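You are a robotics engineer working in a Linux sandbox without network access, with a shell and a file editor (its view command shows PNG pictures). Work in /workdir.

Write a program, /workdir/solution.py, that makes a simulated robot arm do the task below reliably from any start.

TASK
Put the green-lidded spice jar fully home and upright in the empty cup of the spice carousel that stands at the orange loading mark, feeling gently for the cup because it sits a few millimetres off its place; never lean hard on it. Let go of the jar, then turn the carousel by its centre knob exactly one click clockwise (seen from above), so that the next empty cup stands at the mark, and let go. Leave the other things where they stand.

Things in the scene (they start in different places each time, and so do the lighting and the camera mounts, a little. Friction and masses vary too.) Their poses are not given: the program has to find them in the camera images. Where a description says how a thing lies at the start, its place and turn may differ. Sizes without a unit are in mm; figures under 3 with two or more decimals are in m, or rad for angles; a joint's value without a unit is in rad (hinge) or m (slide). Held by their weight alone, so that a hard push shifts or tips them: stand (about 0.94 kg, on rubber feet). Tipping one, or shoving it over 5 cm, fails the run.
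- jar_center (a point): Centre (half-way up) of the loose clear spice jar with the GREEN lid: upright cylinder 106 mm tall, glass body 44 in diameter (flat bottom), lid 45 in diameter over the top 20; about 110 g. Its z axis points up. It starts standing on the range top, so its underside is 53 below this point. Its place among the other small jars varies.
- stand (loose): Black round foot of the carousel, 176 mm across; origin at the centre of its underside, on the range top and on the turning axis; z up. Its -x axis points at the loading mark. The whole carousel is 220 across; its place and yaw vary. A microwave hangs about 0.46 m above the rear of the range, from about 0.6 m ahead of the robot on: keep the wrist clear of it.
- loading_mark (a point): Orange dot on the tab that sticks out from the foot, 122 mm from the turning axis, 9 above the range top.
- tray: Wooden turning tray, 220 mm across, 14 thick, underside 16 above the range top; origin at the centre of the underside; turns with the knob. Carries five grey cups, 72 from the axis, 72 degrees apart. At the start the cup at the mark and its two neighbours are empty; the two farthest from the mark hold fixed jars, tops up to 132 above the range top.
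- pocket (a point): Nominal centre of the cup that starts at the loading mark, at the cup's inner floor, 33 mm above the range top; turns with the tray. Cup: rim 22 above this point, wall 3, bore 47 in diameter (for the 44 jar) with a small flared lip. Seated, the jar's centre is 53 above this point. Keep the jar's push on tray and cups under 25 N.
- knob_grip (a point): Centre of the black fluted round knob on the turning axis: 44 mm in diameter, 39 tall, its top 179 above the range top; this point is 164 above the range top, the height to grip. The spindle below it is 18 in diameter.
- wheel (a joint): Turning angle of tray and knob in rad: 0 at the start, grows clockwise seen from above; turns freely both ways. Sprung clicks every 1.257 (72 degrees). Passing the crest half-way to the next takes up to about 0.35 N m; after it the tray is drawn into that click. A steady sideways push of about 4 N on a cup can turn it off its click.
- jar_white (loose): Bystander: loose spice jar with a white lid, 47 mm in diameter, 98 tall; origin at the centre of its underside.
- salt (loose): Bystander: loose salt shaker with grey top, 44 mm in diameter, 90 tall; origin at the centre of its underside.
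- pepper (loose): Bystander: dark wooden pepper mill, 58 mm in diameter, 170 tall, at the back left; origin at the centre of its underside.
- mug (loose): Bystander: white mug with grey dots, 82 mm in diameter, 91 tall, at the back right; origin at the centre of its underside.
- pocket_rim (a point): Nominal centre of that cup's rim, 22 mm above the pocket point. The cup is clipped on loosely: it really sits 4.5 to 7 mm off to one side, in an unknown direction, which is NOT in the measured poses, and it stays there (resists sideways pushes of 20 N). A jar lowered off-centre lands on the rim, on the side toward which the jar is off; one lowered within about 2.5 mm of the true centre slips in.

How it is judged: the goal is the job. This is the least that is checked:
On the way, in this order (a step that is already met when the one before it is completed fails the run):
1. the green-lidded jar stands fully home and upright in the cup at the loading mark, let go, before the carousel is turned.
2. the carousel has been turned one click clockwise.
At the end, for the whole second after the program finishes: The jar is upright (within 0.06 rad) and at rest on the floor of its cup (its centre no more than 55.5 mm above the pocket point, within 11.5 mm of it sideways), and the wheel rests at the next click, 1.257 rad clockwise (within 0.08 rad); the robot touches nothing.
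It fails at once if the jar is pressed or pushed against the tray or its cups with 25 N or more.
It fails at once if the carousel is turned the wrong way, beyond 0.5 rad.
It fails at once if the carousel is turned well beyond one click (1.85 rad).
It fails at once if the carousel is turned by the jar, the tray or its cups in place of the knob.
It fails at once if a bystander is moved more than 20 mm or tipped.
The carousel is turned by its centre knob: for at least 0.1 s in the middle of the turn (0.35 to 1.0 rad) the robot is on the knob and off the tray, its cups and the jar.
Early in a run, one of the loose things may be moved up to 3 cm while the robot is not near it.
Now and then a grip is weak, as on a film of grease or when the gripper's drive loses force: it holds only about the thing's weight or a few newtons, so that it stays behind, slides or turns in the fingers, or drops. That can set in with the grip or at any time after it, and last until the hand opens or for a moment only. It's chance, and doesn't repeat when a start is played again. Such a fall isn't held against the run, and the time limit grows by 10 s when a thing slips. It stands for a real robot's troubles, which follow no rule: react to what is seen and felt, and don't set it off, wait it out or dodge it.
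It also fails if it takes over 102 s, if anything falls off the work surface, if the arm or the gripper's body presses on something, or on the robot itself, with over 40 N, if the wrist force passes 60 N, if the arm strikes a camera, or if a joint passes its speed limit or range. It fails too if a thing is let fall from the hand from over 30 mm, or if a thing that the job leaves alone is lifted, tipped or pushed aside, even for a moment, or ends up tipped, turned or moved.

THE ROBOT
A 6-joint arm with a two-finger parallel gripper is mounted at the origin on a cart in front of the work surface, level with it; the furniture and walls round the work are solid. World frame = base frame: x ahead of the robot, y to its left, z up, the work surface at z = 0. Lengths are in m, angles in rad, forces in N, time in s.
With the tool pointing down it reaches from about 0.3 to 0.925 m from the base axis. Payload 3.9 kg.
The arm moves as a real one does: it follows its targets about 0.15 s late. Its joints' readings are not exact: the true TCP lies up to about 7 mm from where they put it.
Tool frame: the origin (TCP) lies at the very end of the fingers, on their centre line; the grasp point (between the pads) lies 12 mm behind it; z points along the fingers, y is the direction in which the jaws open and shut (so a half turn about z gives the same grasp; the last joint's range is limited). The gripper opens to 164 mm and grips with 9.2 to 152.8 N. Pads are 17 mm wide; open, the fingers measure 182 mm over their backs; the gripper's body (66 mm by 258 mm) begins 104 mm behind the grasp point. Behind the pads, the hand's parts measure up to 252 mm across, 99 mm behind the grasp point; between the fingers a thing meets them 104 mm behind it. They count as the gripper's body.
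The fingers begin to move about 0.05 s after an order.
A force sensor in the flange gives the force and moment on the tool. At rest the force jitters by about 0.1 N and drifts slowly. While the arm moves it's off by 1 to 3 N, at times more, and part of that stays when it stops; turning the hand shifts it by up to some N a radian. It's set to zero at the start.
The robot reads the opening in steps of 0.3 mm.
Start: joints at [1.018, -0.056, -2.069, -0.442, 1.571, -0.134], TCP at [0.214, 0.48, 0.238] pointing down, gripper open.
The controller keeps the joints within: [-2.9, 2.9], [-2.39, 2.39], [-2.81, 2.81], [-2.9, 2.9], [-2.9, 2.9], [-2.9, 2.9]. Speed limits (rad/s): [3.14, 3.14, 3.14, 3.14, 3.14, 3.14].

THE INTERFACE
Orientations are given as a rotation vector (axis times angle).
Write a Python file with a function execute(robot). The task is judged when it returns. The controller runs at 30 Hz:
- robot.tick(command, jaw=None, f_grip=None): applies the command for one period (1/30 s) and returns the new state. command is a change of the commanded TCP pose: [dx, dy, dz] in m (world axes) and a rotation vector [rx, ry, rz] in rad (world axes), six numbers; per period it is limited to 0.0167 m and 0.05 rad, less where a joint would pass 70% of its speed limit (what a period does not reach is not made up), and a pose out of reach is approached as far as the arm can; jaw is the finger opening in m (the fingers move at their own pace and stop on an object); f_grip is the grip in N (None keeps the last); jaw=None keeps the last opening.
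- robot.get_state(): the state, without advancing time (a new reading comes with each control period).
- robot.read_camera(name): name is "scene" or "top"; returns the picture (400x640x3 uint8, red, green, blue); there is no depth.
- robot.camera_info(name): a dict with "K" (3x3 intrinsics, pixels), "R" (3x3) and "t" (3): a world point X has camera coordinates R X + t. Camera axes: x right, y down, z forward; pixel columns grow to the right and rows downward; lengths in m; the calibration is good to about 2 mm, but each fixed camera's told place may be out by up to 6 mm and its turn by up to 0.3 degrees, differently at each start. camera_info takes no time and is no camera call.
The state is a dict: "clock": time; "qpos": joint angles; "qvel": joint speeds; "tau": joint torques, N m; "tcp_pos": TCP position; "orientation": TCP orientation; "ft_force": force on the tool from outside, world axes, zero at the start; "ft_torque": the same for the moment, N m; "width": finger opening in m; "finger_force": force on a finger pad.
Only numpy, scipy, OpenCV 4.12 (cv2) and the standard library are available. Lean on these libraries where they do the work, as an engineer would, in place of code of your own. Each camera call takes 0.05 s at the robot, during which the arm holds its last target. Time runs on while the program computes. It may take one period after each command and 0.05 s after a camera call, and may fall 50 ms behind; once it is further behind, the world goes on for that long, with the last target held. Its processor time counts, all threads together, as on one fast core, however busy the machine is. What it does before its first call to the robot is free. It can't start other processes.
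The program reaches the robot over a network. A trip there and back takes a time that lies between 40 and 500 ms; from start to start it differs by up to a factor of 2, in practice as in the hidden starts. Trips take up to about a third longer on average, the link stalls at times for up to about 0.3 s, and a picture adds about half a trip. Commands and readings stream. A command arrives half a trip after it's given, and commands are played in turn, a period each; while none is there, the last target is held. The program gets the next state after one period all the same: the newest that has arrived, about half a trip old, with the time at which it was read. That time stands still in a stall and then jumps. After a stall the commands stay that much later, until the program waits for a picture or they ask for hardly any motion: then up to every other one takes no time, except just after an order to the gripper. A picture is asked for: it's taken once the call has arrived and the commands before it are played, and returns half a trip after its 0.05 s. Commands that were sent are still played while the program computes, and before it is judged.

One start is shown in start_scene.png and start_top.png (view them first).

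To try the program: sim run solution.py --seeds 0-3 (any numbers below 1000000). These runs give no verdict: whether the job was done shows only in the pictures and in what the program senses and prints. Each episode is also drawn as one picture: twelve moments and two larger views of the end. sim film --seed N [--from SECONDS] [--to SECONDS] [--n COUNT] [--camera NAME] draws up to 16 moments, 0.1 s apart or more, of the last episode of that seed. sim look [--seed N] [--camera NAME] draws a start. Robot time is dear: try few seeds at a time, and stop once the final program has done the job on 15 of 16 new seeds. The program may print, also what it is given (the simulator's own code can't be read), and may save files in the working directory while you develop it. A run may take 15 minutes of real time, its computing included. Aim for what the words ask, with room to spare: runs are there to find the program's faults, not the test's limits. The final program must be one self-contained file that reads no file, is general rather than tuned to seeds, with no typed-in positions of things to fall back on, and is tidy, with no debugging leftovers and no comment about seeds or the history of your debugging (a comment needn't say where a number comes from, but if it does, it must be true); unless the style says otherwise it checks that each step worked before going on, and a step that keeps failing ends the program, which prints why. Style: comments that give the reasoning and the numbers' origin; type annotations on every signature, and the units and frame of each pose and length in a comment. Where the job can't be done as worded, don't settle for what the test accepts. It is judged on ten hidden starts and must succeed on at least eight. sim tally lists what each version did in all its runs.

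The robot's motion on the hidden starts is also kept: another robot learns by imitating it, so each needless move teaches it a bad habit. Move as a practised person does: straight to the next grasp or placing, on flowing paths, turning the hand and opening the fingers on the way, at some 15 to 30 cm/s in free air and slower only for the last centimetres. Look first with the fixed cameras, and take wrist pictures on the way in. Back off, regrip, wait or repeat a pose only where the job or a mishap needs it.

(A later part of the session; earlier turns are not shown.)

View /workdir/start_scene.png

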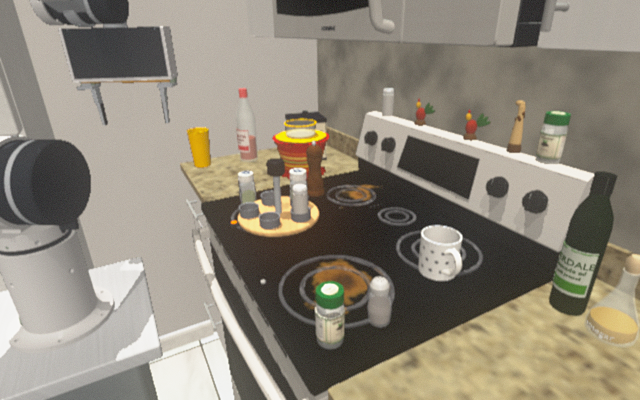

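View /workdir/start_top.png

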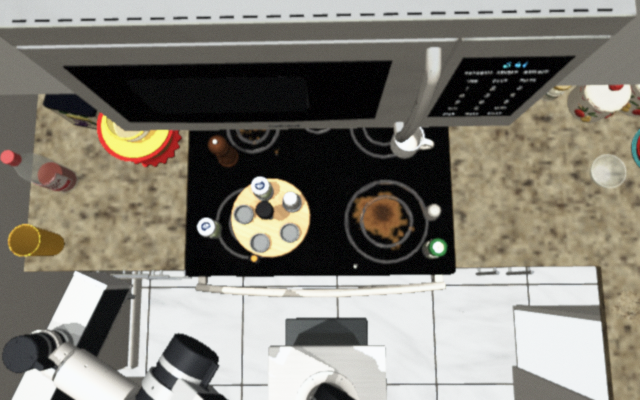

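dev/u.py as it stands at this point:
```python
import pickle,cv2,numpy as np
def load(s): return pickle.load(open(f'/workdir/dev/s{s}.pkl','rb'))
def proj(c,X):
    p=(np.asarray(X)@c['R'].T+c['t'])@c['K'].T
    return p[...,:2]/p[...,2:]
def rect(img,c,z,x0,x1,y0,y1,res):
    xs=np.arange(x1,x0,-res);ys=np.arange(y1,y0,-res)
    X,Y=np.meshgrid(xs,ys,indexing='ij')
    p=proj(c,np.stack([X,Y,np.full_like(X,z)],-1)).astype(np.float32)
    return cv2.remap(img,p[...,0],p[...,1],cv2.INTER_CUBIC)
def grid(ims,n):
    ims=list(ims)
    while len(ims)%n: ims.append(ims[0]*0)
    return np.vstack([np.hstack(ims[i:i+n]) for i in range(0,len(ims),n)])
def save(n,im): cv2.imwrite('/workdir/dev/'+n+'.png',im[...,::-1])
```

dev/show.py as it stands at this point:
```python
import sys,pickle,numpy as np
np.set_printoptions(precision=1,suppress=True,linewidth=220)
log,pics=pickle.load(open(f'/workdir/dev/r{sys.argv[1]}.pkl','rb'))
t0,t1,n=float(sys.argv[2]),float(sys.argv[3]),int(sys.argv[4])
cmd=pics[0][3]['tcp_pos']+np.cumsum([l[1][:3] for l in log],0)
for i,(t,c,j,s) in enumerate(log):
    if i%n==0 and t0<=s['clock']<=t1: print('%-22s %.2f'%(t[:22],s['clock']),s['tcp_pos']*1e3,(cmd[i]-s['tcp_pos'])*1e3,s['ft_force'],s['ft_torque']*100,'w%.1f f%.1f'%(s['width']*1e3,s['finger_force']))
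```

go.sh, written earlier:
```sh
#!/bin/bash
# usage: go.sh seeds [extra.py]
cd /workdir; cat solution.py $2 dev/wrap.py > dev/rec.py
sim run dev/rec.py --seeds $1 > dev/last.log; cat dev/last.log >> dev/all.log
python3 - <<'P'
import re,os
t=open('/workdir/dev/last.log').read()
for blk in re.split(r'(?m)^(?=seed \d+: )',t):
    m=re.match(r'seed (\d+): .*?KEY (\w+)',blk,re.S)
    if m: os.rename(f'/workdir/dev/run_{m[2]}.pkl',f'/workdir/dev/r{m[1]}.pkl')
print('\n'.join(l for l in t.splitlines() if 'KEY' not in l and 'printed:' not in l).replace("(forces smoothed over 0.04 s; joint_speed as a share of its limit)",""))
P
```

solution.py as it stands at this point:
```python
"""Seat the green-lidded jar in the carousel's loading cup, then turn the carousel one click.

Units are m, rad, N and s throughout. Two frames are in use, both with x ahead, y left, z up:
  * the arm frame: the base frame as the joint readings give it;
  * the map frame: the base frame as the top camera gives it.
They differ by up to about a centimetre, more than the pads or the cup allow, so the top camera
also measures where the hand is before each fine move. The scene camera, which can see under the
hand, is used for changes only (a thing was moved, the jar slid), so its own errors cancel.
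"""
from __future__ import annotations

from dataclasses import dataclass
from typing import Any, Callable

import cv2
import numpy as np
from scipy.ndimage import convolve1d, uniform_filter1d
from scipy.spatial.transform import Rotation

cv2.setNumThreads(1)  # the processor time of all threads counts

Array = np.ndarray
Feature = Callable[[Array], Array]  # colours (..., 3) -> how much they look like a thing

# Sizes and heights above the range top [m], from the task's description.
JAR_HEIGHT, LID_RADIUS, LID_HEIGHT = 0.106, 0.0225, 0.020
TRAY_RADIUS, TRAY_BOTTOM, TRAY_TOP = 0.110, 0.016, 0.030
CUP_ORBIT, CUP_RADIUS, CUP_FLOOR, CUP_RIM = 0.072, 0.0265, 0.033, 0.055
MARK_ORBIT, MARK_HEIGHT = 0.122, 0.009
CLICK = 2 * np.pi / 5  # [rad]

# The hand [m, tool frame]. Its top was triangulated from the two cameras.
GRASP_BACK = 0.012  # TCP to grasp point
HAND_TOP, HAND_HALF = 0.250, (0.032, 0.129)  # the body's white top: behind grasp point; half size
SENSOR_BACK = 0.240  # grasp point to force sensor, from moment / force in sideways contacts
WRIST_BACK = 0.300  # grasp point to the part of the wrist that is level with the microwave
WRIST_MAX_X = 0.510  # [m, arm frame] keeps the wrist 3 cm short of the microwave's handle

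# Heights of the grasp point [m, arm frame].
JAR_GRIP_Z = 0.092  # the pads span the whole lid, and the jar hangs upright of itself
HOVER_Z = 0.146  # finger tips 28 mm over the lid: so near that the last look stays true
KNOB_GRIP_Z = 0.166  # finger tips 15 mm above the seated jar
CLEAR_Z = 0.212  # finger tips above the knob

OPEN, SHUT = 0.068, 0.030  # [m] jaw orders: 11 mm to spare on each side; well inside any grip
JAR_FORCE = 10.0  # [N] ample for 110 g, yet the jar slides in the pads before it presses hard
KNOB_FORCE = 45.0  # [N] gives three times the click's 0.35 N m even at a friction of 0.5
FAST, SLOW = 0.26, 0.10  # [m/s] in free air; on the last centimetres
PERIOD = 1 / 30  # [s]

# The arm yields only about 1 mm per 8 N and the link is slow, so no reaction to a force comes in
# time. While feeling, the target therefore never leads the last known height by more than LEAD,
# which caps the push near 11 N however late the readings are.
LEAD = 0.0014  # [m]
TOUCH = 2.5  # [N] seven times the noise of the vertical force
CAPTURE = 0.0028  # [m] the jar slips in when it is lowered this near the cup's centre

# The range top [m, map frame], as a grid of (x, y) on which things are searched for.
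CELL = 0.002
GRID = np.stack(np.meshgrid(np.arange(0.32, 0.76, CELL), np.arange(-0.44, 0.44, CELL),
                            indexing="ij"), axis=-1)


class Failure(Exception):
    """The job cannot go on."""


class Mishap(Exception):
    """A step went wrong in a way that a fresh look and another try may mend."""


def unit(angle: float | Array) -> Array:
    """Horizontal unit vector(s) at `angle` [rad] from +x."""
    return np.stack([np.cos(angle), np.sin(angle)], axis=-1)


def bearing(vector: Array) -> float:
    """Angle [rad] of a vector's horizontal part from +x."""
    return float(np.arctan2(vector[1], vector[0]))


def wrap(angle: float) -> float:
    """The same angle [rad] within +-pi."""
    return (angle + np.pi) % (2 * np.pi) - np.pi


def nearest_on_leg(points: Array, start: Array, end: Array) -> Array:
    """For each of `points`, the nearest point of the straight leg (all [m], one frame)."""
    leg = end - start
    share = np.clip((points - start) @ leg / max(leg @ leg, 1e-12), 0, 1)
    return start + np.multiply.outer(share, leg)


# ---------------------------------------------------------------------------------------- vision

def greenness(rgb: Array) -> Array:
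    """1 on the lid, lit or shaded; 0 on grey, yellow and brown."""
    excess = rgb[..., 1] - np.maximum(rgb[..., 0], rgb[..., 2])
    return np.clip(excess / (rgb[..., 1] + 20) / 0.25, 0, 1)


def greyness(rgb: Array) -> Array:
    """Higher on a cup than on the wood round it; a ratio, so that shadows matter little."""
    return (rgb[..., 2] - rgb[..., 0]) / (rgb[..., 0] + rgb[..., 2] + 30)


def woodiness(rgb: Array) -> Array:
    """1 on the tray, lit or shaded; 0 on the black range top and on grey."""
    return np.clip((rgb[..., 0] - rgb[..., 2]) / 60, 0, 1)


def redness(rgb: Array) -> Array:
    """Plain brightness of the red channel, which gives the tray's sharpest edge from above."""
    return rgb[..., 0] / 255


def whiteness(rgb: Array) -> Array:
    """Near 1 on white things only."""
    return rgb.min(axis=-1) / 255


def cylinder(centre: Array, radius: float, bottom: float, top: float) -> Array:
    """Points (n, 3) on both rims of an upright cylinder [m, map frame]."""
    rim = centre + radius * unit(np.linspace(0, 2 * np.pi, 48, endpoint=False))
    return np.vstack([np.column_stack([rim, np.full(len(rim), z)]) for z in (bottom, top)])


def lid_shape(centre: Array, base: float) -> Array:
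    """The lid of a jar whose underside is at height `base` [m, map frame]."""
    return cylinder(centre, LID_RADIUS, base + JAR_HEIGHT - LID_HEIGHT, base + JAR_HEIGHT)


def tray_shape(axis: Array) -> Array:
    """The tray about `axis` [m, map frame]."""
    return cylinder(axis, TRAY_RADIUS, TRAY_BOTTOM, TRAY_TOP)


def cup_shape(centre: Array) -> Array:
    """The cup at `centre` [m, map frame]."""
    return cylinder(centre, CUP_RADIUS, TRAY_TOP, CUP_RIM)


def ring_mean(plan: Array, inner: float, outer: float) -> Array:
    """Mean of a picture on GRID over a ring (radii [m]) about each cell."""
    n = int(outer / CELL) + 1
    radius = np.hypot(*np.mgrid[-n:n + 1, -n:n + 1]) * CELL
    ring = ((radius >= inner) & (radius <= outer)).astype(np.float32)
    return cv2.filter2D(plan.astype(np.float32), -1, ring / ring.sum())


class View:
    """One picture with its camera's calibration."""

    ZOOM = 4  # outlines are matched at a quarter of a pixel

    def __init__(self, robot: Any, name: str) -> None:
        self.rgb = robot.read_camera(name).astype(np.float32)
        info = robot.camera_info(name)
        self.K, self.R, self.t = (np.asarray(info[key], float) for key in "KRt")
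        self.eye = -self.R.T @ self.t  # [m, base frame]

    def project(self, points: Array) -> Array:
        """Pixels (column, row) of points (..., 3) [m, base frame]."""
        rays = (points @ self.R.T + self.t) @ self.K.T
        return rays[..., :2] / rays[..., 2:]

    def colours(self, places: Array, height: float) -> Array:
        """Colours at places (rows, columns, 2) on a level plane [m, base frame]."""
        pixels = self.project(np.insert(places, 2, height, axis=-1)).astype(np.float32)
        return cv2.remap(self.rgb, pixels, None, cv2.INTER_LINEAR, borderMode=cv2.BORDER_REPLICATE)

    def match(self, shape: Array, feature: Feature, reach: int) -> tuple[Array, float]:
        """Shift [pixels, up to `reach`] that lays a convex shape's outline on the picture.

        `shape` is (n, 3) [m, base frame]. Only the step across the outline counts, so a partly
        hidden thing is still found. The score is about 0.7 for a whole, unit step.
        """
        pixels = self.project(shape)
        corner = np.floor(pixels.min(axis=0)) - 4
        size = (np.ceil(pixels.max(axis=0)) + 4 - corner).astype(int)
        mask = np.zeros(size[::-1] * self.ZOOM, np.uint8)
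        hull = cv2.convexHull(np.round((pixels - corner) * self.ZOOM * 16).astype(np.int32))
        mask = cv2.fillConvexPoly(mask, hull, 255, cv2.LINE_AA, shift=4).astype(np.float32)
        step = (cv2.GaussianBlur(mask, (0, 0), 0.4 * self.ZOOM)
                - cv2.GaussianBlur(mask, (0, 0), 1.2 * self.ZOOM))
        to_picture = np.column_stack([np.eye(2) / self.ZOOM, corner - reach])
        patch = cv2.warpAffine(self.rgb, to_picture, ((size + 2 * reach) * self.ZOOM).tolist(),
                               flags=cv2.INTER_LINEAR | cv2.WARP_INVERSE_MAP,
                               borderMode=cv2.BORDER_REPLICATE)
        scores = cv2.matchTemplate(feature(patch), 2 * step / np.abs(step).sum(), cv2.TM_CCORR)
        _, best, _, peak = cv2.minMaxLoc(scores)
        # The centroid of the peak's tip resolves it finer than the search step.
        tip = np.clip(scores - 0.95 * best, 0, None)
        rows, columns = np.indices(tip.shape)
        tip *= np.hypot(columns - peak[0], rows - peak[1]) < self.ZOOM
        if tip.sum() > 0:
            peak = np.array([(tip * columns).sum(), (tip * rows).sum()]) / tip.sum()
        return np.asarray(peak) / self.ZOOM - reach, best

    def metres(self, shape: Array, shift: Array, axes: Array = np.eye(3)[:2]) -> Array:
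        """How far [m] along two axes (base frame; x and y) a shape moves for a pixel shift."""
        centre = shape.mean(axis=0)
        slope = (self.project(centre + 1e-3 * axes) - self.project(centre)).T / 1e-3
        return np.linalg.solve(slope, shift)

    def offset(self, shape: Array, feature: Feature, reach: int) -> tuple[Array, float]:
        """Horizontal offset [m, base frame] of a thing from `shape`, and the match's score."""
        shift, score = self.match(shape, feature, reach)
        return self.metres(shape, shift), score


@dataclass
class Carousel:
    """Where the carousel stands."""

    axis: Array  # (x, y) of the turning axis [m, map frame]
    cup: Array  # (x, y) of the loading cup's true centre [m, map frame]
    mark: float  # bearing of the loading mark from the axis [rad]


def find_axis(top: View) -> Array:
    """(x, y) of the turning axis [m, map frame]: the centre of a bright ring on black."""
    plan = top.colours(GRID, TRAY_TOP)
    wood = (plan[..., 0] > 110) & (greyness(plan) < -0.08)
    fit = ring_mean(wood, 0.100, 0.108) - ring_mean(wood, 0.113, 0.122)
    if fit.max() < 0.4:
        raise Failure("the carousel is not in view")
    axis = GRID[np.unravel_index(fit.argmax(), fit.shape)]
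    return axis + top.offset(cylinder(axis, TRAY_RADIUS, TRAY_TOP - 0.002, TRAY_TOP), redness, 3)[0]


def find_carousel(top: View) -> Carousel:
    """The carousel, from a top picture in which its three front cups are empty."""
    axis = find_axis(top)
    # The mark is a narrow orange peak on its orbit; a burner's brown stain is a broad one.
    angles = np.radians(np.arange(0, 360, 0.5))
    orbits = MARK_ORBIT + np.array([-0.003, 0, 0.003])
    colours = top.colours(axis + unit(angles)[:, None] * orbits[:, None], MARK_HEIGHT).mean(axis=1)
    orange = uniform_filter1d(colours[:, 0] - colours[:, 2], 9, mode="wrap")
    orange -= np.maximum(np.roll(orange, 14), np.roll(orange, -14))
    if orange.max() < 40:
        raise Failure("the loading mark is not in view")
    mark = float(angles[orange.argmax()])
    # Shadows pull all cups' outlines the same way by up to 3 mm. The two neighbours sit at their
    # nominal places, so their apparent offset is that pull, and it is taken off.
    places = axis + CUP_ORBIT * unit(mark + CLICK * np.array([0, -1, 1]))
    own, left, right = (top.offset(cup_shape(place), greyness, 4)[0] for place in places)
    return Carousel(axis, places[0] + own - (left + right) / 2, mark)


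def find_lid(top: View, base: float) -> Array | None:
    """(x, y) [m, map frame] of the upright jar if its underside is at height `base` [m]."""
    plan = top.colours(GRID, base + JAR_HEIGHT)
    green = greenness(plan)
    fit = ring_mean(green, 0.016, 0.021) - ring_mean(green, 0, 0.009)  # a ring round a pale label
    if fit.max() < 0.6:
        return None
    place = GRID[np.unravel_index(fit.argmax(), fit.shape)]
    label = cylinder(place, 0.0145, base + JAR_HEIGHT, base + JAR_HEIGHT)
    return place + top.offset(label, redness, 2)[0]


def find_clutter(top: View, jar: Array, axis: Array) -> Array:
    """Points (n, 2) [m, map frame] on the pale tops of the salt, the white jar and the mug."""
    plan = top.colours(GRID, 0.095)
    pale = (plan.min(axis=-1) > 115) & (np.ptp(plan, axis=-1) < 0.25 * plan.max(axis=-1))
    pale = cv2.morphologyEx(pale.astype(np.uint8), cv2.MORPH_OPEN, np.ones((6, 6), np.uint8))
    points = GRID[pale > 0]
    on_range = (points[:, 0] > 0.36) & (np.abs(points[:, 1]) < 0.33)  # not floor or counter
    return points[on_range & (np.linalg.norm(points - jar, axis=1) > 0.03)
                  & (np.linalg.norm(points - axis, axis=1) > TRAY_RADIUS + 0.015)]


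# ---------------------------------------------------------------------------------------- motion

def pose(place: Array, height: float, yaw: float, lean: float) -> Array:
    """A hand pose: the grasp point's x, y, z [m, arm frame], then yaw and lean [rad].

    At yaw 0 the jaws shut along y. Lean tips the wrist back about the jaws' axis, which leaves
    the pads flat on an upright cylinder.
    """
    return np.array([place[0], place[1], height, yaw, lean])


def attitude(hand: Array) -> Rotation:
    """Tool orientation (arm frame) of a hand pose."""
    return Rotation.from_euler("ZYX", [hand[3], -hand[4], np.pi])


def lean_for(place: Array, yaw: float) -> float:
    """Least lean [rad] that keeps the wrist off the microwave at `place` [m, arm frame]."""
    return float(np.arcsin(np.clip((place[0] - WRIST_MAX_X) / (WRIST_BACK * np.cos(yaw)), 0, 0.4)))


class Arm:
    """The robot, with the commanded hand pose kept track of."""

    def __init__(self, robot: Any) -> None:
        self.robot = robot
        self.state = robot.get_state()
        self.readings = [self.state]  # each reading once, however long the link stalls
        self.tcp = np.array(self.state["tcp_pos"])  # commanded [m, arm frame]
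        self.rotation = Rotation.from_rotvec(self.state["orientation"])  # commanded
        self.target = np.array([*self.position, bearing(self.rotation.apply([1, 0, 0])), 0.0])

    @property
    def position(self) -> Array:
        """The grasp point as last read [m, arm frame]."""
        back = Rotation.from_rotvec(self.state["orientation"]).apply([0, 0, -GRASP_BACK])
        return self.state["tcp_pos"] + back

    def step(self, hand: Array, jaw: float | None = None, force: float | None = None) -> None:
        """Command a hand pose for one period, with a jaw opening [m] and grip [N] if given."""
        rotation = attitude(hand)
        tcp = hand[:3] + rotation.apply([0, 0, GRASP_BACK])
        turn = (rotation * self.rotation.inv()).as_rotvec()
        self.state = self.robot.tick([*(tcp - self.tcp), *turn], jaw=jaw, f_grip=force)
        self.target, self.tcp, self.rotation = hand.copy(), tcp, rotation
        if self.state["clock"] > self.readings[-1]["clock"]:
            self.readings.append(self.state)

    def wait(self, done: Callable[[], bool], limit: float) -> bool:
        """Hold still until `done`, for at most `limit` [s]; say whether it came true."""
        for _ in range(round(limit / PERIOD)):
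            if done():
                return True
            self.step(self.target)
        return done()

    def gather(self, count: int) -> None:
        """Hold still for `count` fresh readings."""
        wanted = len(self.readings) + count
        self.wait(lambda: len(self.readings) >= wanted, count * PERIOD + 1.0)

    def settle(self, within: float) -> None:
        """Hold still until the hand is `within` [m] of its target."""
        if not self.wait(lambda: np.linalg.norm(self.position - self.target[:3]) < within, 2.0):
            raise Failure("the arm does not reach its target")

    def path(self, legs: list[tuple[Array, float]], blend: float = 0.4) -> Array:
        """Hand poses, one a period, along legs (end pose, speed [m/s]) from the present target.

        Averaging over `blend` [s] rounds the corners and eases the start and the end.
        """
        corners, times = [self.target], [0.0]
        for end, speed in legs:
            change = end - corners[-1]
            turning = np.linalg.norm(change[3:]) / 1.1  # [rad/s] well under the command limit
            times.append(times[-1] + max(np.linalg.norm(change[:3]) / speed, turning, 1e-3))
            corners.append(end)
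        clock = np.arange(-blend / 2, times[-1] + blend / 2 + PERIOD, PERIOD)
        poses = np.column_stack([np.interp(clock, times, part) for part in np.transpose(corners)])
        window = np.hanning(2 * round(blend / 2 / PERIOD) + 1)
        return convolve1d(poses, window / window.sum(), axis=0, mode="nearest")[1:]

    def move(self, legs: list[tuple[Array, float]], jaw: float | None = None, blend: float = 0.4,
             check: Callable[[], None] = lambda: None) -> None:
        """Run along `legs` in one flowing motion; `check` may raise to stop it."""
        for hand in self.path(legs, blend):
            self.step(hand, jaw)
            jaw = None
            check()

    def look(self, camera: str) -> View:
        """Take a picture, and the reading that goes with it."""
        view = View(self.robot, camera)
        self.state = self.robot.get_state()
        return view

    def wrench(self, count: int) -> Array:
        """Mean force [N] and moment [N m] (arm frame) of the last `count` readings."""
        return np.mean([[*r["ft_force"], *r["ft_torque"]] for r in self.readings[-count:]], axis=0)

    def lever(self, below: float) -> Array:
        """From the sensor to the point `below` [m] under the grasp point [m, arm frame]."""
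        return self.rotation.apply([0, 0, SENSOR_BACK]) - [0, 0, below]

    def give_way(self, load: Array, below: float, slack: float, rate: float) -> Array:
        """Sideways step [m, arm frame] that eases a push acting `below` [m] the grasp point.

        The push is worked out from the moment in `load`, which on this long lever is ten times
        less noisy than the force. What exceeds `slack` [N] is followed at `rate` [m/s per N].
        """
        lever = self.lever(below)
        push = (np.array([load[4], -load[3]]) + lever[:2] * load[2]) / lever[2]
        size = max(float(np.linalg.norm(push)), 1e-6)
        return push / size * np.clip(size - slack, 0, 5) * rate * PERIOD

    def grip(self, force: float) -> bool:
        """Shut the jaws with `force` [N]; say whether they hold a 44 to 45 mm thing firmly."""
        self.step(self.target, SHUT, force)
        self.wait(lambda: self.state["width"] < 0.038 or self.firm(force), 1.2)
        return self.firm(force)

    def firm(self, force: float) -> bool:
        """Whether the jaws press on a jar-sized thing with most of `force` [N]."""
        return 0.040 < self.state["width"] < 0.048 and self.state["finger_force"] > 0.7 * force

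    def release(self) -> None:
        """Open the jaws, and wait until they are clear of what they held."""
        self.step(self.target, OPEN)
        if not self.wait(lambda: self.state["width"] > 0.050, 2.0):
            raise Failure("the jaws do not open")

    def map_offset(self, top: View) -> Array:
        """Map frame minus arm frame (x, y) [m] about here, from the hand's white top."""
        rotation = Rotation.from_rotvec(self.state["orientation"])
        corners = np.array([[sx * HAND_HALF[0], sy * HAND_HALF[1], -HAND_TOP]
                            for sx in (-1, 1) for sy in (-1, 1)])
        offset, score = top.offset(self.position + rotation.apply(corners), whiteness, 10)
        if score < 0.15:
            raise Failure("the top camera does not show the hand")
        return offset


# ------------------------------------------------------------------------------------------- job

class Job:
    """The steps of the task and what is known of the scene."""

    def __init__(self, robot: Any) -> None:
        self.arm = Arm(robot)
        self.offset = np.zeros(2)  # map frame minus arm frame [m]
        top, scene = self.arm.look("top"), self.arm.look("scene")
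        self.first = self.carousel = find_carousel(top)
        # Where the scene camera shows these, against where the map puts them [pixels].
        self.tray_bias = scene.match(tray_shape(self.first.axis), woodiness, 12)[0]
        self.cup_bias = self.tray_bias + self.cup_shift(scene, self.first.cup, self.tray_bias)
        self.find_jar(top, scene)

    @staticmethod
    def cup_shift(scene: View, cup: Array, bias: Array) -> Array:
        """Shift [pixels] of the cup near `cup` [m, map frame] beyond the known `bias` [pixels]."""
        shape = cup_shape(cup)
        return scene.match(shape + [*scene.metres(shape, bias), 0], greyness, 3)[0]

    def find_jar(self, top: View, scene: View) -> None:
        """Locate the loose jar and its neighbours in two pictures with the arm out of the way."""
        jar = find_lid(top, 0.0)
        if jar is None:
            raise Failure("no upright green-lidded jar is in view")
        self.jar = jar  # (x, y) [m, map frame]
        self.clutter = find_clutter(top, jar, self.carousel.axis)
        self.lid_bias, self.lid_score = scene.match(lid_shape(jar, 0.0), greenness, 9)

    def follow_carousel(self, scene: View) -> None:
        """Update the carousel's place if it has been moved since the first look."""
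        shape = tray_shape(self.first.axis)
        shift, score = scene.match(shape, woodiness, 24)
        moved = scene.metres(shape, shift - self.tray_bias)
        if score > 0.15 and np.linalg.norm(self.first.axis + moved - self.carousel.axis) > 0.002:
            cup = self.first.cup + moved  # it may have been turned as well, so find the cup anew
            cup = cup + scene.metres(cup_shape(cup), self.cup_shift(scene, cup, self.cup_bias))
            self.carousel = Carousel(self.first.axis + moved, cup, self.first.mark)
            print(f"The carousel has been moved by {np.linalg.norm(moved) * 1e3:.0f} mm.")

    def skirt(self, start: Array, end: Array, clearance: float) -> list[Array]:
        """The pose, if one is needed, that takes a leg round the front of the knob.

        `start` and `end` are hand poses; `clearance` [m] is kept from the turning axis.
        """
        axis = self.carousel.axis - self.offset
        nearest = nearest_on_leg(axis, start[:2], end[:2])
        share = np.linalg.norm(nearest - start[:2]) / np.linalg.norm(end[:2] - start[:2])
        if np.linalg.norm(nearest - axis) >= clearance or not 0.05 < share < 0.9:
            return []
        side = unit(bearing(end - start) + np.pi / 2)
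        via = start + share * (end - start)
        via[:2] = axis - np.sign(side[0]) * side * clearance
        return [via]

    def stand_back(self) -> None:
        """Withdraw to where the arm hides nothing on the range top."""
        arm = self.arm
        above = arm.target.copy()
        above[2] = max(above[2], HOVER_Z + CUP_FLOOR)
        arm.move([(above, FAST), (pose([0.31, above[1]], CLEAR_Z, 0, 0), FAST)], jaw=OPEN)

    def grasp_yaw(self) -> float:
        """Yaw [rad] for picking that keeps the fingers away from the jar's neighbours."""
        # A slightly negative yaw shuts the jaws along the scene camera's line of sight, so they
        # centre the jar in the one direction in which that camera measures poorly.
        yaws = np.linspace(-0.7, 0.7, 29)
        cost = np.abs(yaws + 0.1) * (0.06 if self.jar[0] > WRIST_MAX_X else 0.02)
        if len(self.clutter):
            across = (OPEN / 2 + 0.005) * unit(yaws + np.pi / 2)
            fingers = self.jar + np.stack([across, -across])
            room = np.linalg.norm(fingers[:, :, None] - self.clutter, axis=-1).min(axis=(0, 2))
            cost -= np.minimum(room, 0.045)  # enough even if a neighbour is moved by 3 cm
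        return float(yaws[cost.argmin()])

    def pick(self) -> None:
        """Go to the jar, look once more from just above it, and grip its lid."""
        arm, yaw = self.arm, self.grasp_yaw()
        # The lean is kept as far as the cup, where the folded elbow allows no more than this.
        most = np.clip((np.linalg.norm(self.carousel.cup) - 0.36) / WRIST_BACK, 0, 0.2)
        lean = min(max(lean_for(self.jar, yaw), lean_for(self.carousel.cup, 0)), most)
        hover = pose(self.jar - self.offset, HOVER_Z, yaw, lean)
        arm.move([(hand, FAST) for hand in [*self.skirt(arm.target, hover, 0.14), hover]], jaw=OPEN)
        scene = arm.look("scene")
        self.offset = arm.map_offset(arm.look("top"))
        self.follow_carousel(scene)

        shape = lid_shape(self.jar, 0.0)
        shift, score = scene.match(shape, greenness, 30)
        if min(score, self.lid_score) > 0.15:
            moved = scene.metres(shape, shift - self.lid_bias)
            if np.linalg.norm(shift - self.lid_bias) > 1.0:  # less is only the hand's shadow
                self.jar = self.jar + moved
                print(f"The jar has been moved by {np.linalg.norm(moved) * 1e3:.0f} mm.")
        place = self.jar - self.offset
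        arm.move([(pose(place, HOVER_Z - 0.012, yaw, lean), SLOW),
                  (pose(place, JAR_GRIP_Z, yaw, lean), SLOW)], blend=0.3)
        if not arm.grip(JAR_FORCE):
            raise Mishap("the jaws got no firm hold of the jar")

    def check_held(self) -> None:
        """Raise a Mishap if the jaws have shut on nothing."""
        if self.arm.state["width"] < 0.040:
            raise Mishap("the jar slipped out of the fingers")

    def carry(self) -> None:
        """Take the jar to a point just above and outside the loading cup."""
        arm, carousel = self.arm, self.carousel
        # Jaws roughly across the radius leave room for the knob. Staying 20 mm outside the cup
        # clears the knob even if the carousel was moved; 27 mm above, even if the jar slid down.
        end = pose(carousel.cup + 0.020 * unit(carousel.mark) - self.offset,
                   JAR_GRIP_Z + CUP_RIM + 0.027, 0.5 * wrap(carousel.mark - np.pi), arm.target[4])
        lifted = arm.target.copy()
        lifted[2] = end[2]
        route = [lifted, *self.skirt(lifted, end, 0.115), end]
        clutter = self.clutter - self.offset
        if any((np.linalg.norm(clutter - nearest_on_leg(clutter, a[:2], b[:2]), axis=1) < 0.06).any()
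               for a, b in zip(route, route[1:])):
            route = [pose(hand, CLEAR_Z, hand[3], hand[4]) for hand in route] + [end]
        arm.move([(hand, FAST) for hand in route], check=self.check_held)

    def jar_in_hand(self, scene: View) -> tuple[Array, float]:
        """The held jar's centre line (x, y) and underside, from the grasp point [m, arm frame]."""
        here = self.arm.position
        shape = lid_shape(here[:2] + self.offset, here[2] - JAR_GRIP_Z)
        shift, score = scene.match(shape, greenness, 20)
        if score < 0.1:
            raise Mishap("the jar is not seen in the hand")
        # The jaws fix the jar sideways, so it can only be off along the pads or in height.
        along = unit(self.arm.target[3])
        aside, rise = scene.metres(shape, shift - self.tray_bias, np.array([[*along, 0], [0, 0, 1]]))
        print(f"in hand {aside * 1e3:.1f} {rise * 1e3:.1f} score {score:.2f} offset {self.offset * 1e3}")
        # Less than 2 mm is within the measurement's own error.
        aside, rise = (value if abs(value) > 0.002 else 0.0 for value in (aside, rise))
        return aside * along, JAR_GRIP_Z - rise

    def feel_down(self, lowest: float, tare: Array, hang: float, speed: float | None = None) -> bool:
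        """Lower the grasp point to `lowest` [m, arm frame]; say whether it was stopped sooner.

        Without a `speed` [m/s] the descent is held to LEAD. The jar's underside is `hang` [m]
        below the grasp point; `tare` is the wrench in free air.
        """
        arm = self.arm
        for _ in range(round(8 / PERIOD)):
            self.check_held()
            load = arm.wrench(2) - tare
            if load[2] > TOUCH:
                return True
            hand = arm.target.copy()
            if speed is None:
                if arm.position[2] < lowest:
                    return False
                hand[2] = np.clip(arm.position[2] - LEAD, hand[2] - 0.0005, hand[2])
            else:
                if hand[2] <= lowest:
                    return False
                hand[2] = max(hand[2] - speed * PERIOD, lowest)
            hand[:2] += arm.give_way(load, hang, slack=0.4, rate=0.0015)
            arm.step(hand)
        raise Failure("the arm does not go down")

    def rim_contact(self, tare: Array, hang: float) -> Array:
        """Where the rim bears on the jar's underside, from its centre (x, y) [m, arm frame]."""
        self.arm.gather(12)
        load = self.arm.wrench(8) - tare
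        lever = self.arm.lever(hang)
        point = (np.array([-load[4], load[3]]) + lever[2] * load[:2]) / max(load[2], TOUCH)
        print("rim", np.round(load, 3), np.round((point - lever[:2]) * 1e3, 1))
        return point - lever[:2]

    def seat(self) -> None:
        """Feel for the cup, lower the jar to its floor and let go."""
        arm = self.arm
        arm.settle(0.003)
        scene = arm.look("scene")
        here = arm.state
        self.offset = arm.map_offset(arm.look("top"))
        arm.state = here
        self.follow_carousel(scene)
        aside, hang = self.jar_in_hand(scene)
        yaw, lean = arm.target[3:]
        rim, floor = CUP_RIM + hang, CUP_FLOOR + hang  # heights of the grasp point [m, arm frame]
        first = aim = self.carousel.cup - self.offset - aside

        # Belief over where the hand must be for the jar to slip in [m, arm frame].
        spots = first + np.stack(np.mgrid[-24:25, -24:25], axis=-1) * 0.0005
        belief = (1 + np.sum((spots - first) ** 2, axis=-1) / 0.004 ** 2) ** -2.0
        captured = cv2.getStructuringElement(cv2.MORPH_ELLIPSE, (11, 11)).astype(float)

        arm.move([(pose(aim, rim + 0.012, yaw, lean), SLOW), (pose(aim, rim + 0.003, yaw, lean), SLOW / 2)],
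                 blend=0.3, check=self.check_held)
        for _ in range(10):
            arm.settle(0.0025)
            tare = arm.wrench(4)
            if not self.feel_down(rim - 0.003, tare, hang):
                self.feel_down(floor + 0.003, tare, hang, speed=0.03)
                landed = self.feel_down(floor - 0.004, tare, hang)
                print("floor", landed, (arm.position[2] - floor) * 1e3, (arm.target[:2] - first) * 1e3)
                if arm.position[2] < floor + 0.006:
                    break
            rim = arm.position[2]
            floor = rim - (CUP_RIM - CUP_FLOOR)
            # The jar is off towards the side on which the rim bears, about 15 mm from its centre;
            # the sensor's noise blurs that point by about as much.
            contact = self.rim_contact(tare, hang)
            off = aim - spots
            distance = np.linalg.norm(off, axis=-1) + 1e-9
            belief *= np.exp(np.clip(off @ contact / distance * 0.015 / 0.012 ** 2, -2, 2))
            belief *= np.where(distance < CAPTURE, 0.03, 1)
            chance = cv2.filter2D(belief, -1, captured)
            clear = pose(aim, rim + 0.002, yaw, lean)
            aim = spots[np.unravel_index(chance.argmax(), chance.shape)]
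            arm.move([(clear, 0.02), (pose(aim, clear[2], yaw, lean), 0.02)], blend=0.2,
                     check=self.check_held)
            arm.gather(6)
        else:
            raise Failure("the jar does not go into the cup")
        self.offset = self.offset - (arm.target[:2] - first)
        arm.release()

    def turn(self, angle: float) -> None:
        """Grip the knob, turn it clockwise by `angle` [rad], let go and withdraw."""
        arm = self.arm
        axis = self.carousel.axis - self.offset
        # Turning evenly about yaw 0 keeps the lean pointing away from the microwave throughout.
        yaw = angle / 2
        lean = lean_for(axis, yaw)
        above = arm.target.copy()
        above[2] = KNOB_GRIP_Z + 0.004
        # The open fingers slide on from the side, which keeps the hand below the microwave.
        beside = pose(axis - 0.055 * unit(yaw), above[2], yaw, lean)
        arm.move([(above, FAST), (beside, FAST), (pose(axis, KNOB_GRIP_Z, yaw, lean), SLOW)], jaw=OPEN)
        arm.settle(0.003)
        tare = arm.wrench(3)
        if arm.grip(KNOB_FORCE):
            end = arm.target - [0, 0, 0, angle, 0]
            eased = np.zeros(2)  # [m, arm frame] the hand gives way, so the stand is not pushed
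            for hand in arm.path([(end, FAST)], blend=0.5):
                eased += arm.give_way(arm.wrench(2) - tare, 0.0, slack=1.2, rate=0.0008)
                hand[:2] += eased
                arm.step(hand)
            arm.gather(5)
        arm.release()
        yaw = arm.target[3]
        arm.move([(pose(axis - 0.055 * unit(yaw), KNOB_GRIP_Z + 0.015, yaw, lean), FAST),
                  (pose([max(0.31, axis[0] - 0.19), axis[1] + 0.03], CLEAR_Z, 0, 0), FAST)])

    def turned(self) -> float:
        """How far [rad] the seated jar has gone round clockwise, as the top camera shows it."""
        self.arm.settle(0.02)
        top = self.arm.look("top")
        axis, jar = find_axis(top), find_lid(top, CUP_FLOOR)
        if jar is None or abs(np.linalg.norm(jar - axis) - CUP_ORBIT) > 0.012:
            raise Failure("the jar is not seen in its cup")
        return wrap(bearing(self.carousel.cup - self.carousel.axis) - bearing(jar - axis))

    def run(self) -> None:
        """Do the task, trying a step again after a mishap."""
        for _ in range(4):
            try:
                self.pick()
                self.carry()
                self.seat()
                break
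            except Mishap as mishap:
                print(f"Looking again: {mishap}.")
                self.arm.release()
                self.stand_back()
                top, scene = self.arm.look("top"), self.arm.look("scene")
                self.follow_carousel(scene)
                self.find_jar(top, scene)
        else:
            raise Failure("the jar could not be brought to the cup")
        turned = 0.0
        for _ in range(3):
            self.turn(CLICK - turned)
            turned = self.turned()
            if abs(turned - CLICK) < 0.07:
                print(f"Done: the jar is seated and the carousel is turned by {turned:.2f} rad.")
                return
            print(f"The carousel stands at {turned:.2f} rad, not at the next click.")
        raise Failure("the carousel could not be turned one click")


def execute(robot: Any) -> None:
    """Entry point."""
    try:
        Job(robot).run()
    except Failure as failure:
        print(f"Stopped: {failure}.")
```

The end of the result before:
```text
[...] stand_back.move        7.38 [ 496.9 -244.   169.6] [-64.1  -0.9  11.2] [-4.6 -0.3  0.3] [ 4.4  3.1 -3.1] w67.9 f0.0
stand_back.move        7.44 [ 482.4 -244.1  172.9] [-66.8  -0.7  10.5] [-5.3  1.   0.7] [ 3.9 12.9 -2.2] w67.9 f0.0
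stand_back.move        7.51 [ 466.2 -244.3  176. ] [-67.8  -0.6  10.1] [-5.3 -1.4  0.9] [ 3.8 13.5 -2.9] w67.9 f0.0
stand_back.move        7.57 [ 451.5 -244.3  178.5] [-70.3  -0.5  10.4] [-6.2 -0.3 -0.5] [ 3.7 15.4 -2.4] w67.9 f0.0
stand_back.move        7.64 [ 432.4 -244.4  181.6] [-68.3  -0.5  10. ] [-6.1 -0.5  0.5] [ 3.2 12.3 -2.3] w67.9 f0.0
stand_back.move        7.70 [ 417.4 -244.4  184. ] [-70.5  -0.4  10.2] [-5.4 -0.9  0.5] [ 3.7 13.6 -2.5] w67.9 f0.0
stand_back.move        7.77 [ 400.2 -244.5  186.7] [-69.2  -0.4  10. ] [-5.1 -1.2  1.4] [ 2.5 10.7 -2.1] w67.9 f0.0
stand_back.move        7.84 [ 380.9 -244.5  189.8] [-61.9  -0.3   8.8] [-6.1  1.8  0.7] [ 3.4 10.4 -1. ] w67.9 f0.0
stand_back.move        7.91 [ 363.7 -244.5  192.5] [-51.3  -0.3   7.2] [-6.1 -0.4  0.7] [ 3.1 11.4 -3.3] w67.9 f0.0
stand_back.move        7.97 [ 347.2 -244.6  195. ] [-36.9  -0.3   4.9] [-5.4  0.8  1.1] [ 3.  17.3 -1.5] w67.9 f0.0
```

```bash
cd /workdir/dev; cat > lids.py <<'E'
import sys; sys.path.insert(0,'/workdir')
from u import *
ims=[]
for s in sys.argv[1:]:
    log,pics=pickle.load(open(f'r{s}.pkl','rb'))
    sc=[p for p in pics if p[0]=='scene']
    for k,p in enumerate(sc):
        st=(sc[1] if k==0 else p)[3]; X=st['tcp_pos'].copy()
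        if st['width']>0.05: X[2]=0.1
        u,v=proj(p[2],X).astype(int)
        im=np.pad(p[1],((60,60),(60,60),(0,0)))[v+30:v+100,u+35:u+85]
        ims.append(cv2.putText(cv2.resize(im,None,fx=6,fy=6,interpolation=cv2.INTER_CUBIC),'%s t%.1f'%(s,p[3]['clock']),(5,20),0,0.7,(255,0,0),2))
save('a',grid(ims,min(6,len(ims))))
E
python3 lids.py 0 1
```

View /workdir/dev/a.png

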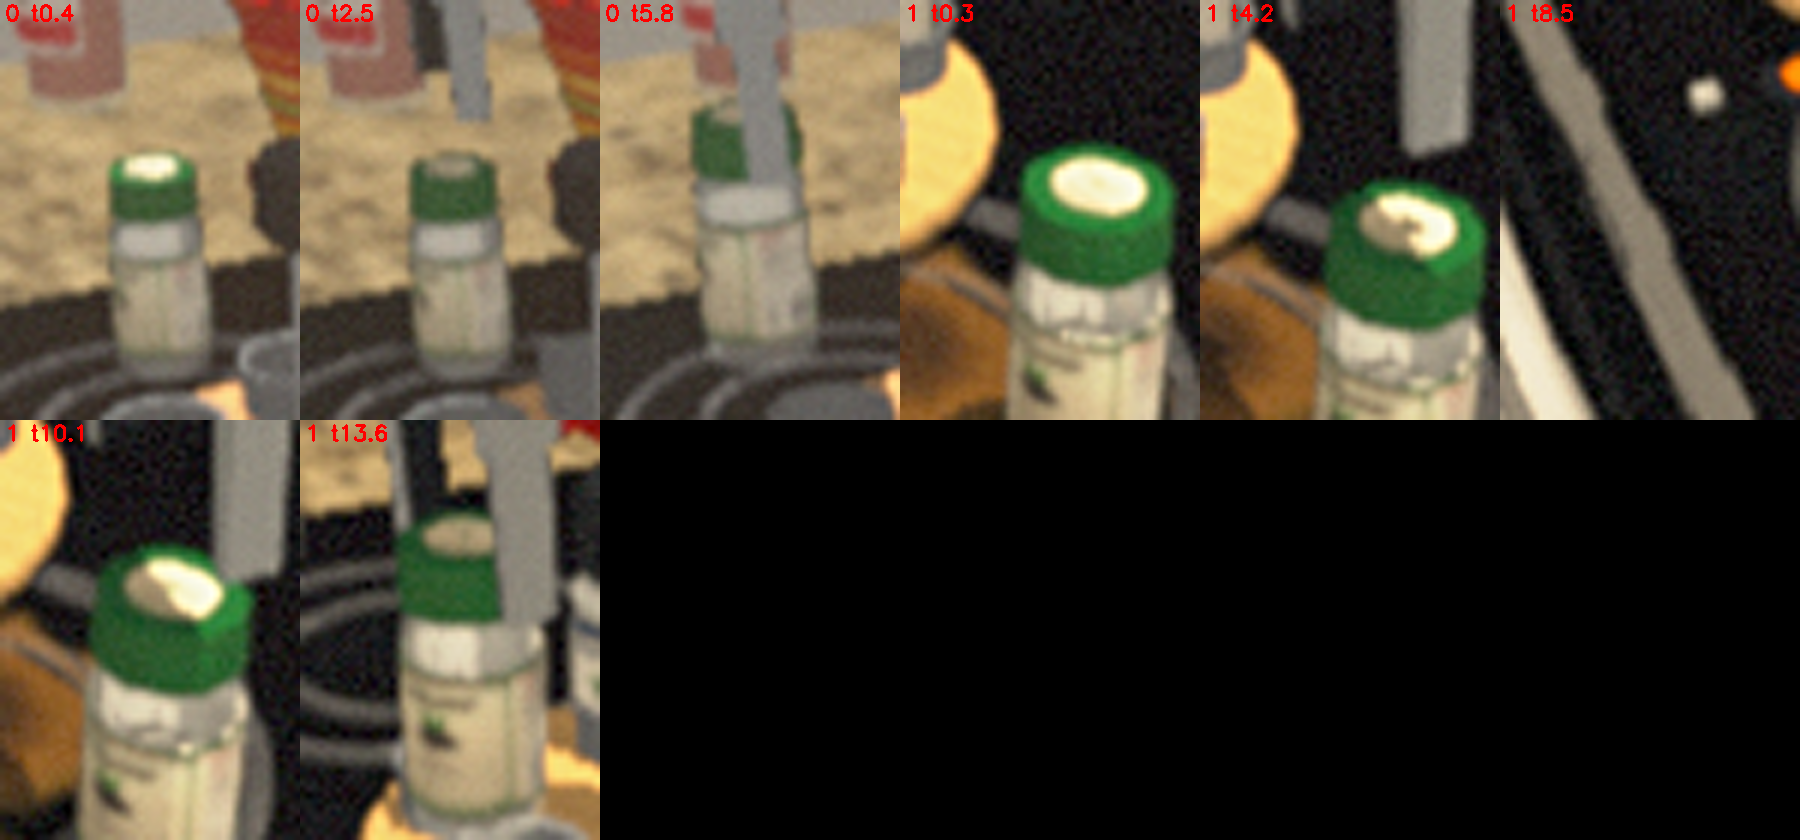

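```bash
cd /workdir/dev; cat > t4.py <<'E'
import sys; sys.path.insert(0,'/workdir')
from u import *
import solution as S
np.set_printoptions(precision=2,suppress=True,linewidth=220)
class R:
    def __init__(s,im,c): s.a=im,c
    def read_camera(s,n): return s.a[0]
    def camera_info(s,n): return s.a[1]
V=lambda im,c:S.View(R(im,c),'')
feats={'cur':S.greenness,'G-R':lambda c:(c[...,1]-c[...,0])/40,'clipGR':lambda c:np.clip(c[...,1]-c[...,0],-25,35)/40,'G-max':lambda c:np.clip(c[...,1]-np.maximum(c[...,0],c[...,2]),-25,35)/40,'mix':lambda c:np.clip(c[...,1]-0.7*c[...,0]-0.3*c[...,2],-10,35)/40}
e0=pickle.load(open('ex0.pkl','rb'));e3=pickle.load(open('ex3.pkl','rb'));r0=pickle.load(open('r0.pkl','rb'))[1];r1=pickle.load(open('r1.pkl','rb'))[1]
sc=lambda r:[V(p[1],p[2]) for p in r if p[0]=='scene']
sets=[(e0[4],[V(*p[1]['scene']) for p in e0[1][:2]]+sc(r0)[:2]),(e3[4]+[-0.02,-0.003],[V(*p[1]['scene']) for p in e3[1][2:]]),(np.array([.528,-.253]),sc(r1)[1:4])]
for n,f in feats.items():
  for rad in(0.0225,0.0215):
    print(n,rad)
    for j,vs in sets:
        m=[v.match(S.cylinder(j,rad,0.086,0.106),f,12) for v in vs];a=np.array([x[0] for x in m]);print('   ',a[0],np.abs(a-a[0]).max(0),np.array([x[1] for x in m]))
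    out=[]
    for k in(4,5,6):
        p=e0[1][k];st=p[2];out.append(V(*p[1]['scene']).match(S.cylinder(st['tcp_pos'][:2]+[.006,.001],rad,0.086+st['tcp_pos'][2]-.082,0.106+st['tcp_pos'][2]-.082),f,12)[0]-[-1.1,-1.8])
    for r,off,b in((r0,[.0061,.0014],[-1.1,-1.8]),(r1,[-.0016,.0067],[4.1,1.0])):
        p=[p for p in r if p[0]=='scene'][-1];st=p[3];z=st['tcp_pos'][2]-.08
        out.append(V(p[1],p[2]).match(S.cylinder(st['tcp_pos'][:2]+off,rad,0.086+z,0.106+z),f,12)[0]-b)
    print('    held',*out)
E
python3 t4.py
```

```text
cur 0.0225
    [-0.43 -1.74] [1.46 0.17] [0.39 0.35 0.39 0.35]
    [-3.46 -2.34] [0.36 0.5 ] [0.82 0.84 0.79 0.81 0.81 0.81]
    [4.61 2.21] [1.21 0.44] [0.63 0.62 0.61]
    held [ 1.58 -0.37] [ 1.88 -0.08] [ 1.62 -0.23] [-1.68  0.25] [-0.72  0.59]
cur 0.0215
    [-1.15 -1.51] [0.39 0.07] [0.46 0.38 0.46 0.38]
    [-3.39 -2.38] [0.36 0.56] [0.61 0.65 0.73 0.74 0.73 0.73]
    [3.23 1.51] [0.79 0.56] [0.47 0.49 0.48]
    held [ 1.24 -0.29] [ 1.41 -0.  ] [ 1.2 -0.1] [-2.28  0.35] [-1.21  0.59]
G-R 0.0225
    [-1.1  -1.48] [0.03 0.21] [0.7  0.56 0.7  0.57]
    [-3.14 -1.99] [0.19 0.11] [1.13 1.13 0.7  0.71 0.68 0.7 ]
    [4.16 2.41] [0.72 0.2 ] [1.03 1.14 0.93]
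    held [ 1.02 -0.34] [ 1.12 -0.17] [ 1.04 -0.11] [-2.55  0.34] [-0.36  0.57]
G-R 0.0215
    [-1.14 -1.53] [0.02 0.27] [0.76 0.61 0.76 0.62]
    [-3.02 -2.13] [0.2  0.23] [1.14 1.14 0.71 0.72 0.69 0.7 ]
    [4.24 2.28] [0.78 0.25] [0.9  1.02 0.83]
    held [ 0.81 -0.14] [ 1.11 -0.13] [ 1.   -0.07] [-2.6   0.36] [-0.87  0.67]
clipGR 0.0225
    [-1.09 -1.49] [0.02 0.25] [0.67 0.55 0.67 0.56]
    [-3.2  -2.28] [0.24 0.47] [0.81 0.81 0.67 0.68 0.66 0.67]
    [4.48 2.45] [0.94 0.33] [0.69 0.68 0.66]
    held [ 1.14 -0.17] [ 1.13 -0.16] [ 1.03 -0.09] [-2.57  0.37] [-0.5   0.75]
clipGR 0.0215
    [-1.15 -1.52] [0.05 0.29] [0.73 0.61 0.72 0.61]
    [-2.97 -2.35] [0.1  0.55] [0.68 0.69 0.67 0.67 0.65 0.66]
    [5.04 2.32] [2.39 0.74] [0.49 0.51 0.51]
    held [ 0.95 -0.02] [ 1.12 -0.12] [ 0.99 -0.05] [-2.61  0.37] [-1.02  0.81]
G-max 0.0225
    [-1.09 -1.49] [0.02 0.25] [0.67 0.55 0.67 0.56]
    [-3.15 -2.2 ] [0.21 0.44] [0.8  0.8  0.63 0.63 0.62 0.63]
    [4.52 2.51] [1.   0.34] [0.7  0.69 0.67]
    held [ 1.14 -0.17] [ 1.13 -0.16] [ 1.03 -0.09] [-2.57  0.37] [-0.49  0.76]
G-max 0.0215
    [-1.15 -1.52] [0.05 0.29] [0.73 0.61 0.72 0.61]
    [-2.91 -2.26] [0.05 0.54] [0.69 0.7  0.62 0.62 0.6  0.62]
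    [5.05 2.46] [2.37 0.8 ] [0.51 0.52 0.52]
    held [ 0.95 -0.02] [ 1.12 -0.12] [ 0.99 -0.05] [-2.61  0.37] [-1.01  0.8 ]
mix 0.0225
    [-1.13 -1.58] [0.05 0.23] [0.5  0.37 0.5  0.38]
    [-3.17 -2.28] [0.19 0.49] [0.72 0.73 0.59 0.6  0.59 0.59]
    [4.57 2.42] [1.01 0.34] [0.62 0.61 0.59]
    held [ 1.16 -0.18] [ 1.22 -0.23] [ 1.17 -0.2 ] [-2.47  0.23] [-0.47  0.81]
mix 0.0215
    [-1.17 -1.61] [0.04 0.31] [0.54 0.41 0.54 0.41]
    [-3.11 -2.39] [0.19 0.59] [0.61 0.63 0.59 0.6  0.59 0.59]
    [5.13 2.18] [2.4  0.72] [0.46 0.47 0.45]
    held [ 1.01 -0.04] [ 1.17 -0.16] [ 1.12 -0.12] [-2.55  0.3 ] [-1.    0.88]
```

```bash
cd /workdir; python3 - <<'E'
t=open('solution.py').read()
def rep(a,b,n=1):
    global t
    assert t.count(a)==n,(a,t.count(a)); t=t.replace(a,b)
rep('''def greyness(''','''def green_over_red(rgb: Array) -> Array:
    """Less choosy than greenness but linear, so the lid's edge is placed right on any ground."""
    return np.clip(rgb[..., 1] - rgb[..., 0], -30, 90) / 40


def greyness(''')
rep('''def find_clutter(''','''def match_lid(scene: View, shape: Array, reach: int) -> tuple[Array, float]:
    """Shift [pixels, up to `reach`] of the lid from `shape` [m, map frame], and its score."""
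    rough, score = scene.match(shape, greenness, reach)
    return rough + scene.match(shape, green_over_red, 2, about=rough)[0], score


def find_clutter(''')
rep('''    def match(self, shape: Array, feature: Feature, reach: int) -> tuple[Array, float]:
        """Shift [pixels, up to `reach`] that lays a convex shape's outline on the picture.

        `shape` is (n, 3) [m, base frame]. Only the step across the outline counts, so a partly
        hidden thing is still found. The score is about 0.7 for a whole, unit step.
        """
        pixels = self.project(shape)
''','''    def match(self, shape: Array, feature: Feature, reach: int,
              about: Array | float = 0.0) -> tuple[Array, float]:
        """Shift [pixels, up to `reach`] that lays a convex shape's outline on the picture.

        `shape` is (n, 3) [m, base frame], and is first shifted by `about` [pixels]. Only the step
        across the outline counts, so a partly hidden thing is still found. The score is about 0.7
        for a whole, unit step.
        """
        pixels = self.project(shape) + about
''')
rep('''        self.cup_bias = self.tray_bias + self.cup_shift(scene, self.first.cup, self.tray_bias)
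''','''        self.cup_bias = self.tray_bias + scene.match(cup_shape(self.first.cup), greyness, 3,
                                                     about=self.tray_bias)[0]
''')
i=t.index('    @staticmethod\n    def cup_shift');j=t.index('    def find_jar(')
t=t[:i]+t[j:]
rep('''            cup = cup + scene.metres(cup_shape(cup), self.cup_shift(scene, cup, self.cup_bias))
''','''            shape = cup_shape(cup)
            cup = cup + scene.metres(shape, scene.match(shape, greyness, 3, about=self.cup_bias)[0])
''')
rep("scene.match(lid_shape(jar, 0.0), greenness, 9)","match_lid(scene, lid_shape(jar, 0.0), 9)")
rep("scene.match(shape, greenness, 30)","match_lid(scene, shape, 30)")
rep("scene.match(shape, greenness, 20)","match_lid(scene, shape, 20)")
rep("carousel.cup + 0.020 * unit(carousel.mark) - self.offset","carousel.cup - self.offset")
rep("        self.offset = self.offset - (arm.target[:2] - first)\n","")
rep("LEAD = 0.0014","LEAD = 0.0017")
rep("KNOB_FORCE = 45.0","KNOB_FORCE = 28.0")
rep('''        if arm.grip(KNOB_FORCE):
''','''        if arm.grip(JAR_FORCE):
            for _ in range(45):
                ease = arm.give_way(arm.wrench(2) - tare, 0.0, slack=1.5, rate=0.0005)
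                if np.linalg.norm(ease) < 2 * 0.0005 * PERIOD:
                    break
                arm.step(arm.target + [*ease, 0, 0, 0])
            arm.step(arm.target, SHUT, KNOB_FORCE)
''')
rep("slack=1.2, rate=0.0008","slack=1.5, rate=0.0004")
rep("np.clip(size - slack, 0, 5)","np.clip(size - slack, 0, 8)")
open('solution.py','w').write(t)
E
cat > dev/x_rim.py <<'E'

_carry=Job.carry
def carry(self):
    arm=self.arm; arm.gather(8); tare=arm.wrench(6); z=arm.target[2]
    for i in range(50): arm.step(arm.target-[0,0,0.0001,0,0])
    arm.gather(8); print('slip test',arm.wrench(4)-tare,arm.position[2]-z)
    arm.release(); arm.move([(arm.target+[0,0,z-arm.target[2],0,0],0.05)]); arm.grip(JAR_FORCE)
    _carry(self)
Job.carry=carry
_seat=Job.seat
def seat(self):
    arm=self.arm; arm.settle(0.003); scene=arm.look('scene'); self.offset=arm.map_offset(arm.look('top'))
    aside,hang=self.jar_in_hand(scene); yaw,lean=arm.target[3:]; rim=CUP_RIM+hang; first=self.carousel.cup-self.offset-aside
    for k in range(8):
        d=0.006*unit(k*np.pi/4)
        arm.move([(pose(arm.target,max(arm.target[2],rim+0.003),yaw,lean),0.03),(pose(first+d,rim+0.003,yaw,lean),0.04)],blend=0.2); arm.settle(0.001); arm.gather(6)
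        tare=arm.wrench(6); hit=self.feel_down(rim-0.003,tare,hang)
        print('dir',k*45,hit,round((arm.position[2]-rim)*1e3,1),np.round((arm.target[:2]-first-d)*1e3,1),end=' ')
        c=self.rim_contact(tare,hang); print('    ->',round(np.degrees(bearing(c))%360))
    arm.move([(pose(arm.target,rim+0.025,yaw,lean),0.05),(pose(first,rim+0.027,yaw,lean),0.05)])
    _seat(self)
Job.seat=seat
E
dev/go.sh 4 dev/x_rim.py; python3 dev/show.py 4 0 100 3 | grep -E "^(turn|carry )" | head -70
```

```text
seed 4: stopped at 5.34 s: the force at the wrist passed 60 N (5.34 s, 0.08 s of it while the program computed)
  peaks : {'wrist_N': 63.62, 'joint_speed': 0.23}
seed 4 drawn, picture: /workdir/pics/film_22_4.png
1 run
Traceback (most recent call last):
  File "/workdir/dev/show.py", line 3, in <module>
    log,pics=pickle.load(open(f'/workdir/dev/r{sys.argv[1]}.pkl','rb'))
                         ~~~~^^^^^^^^^^^^^^^^^^^^^^^^^^^^^^^^^^^^^^^^^
FileNotFoundError: [Errno 2] No such file or directory: '/workdir/dev/r4.pkl'
```

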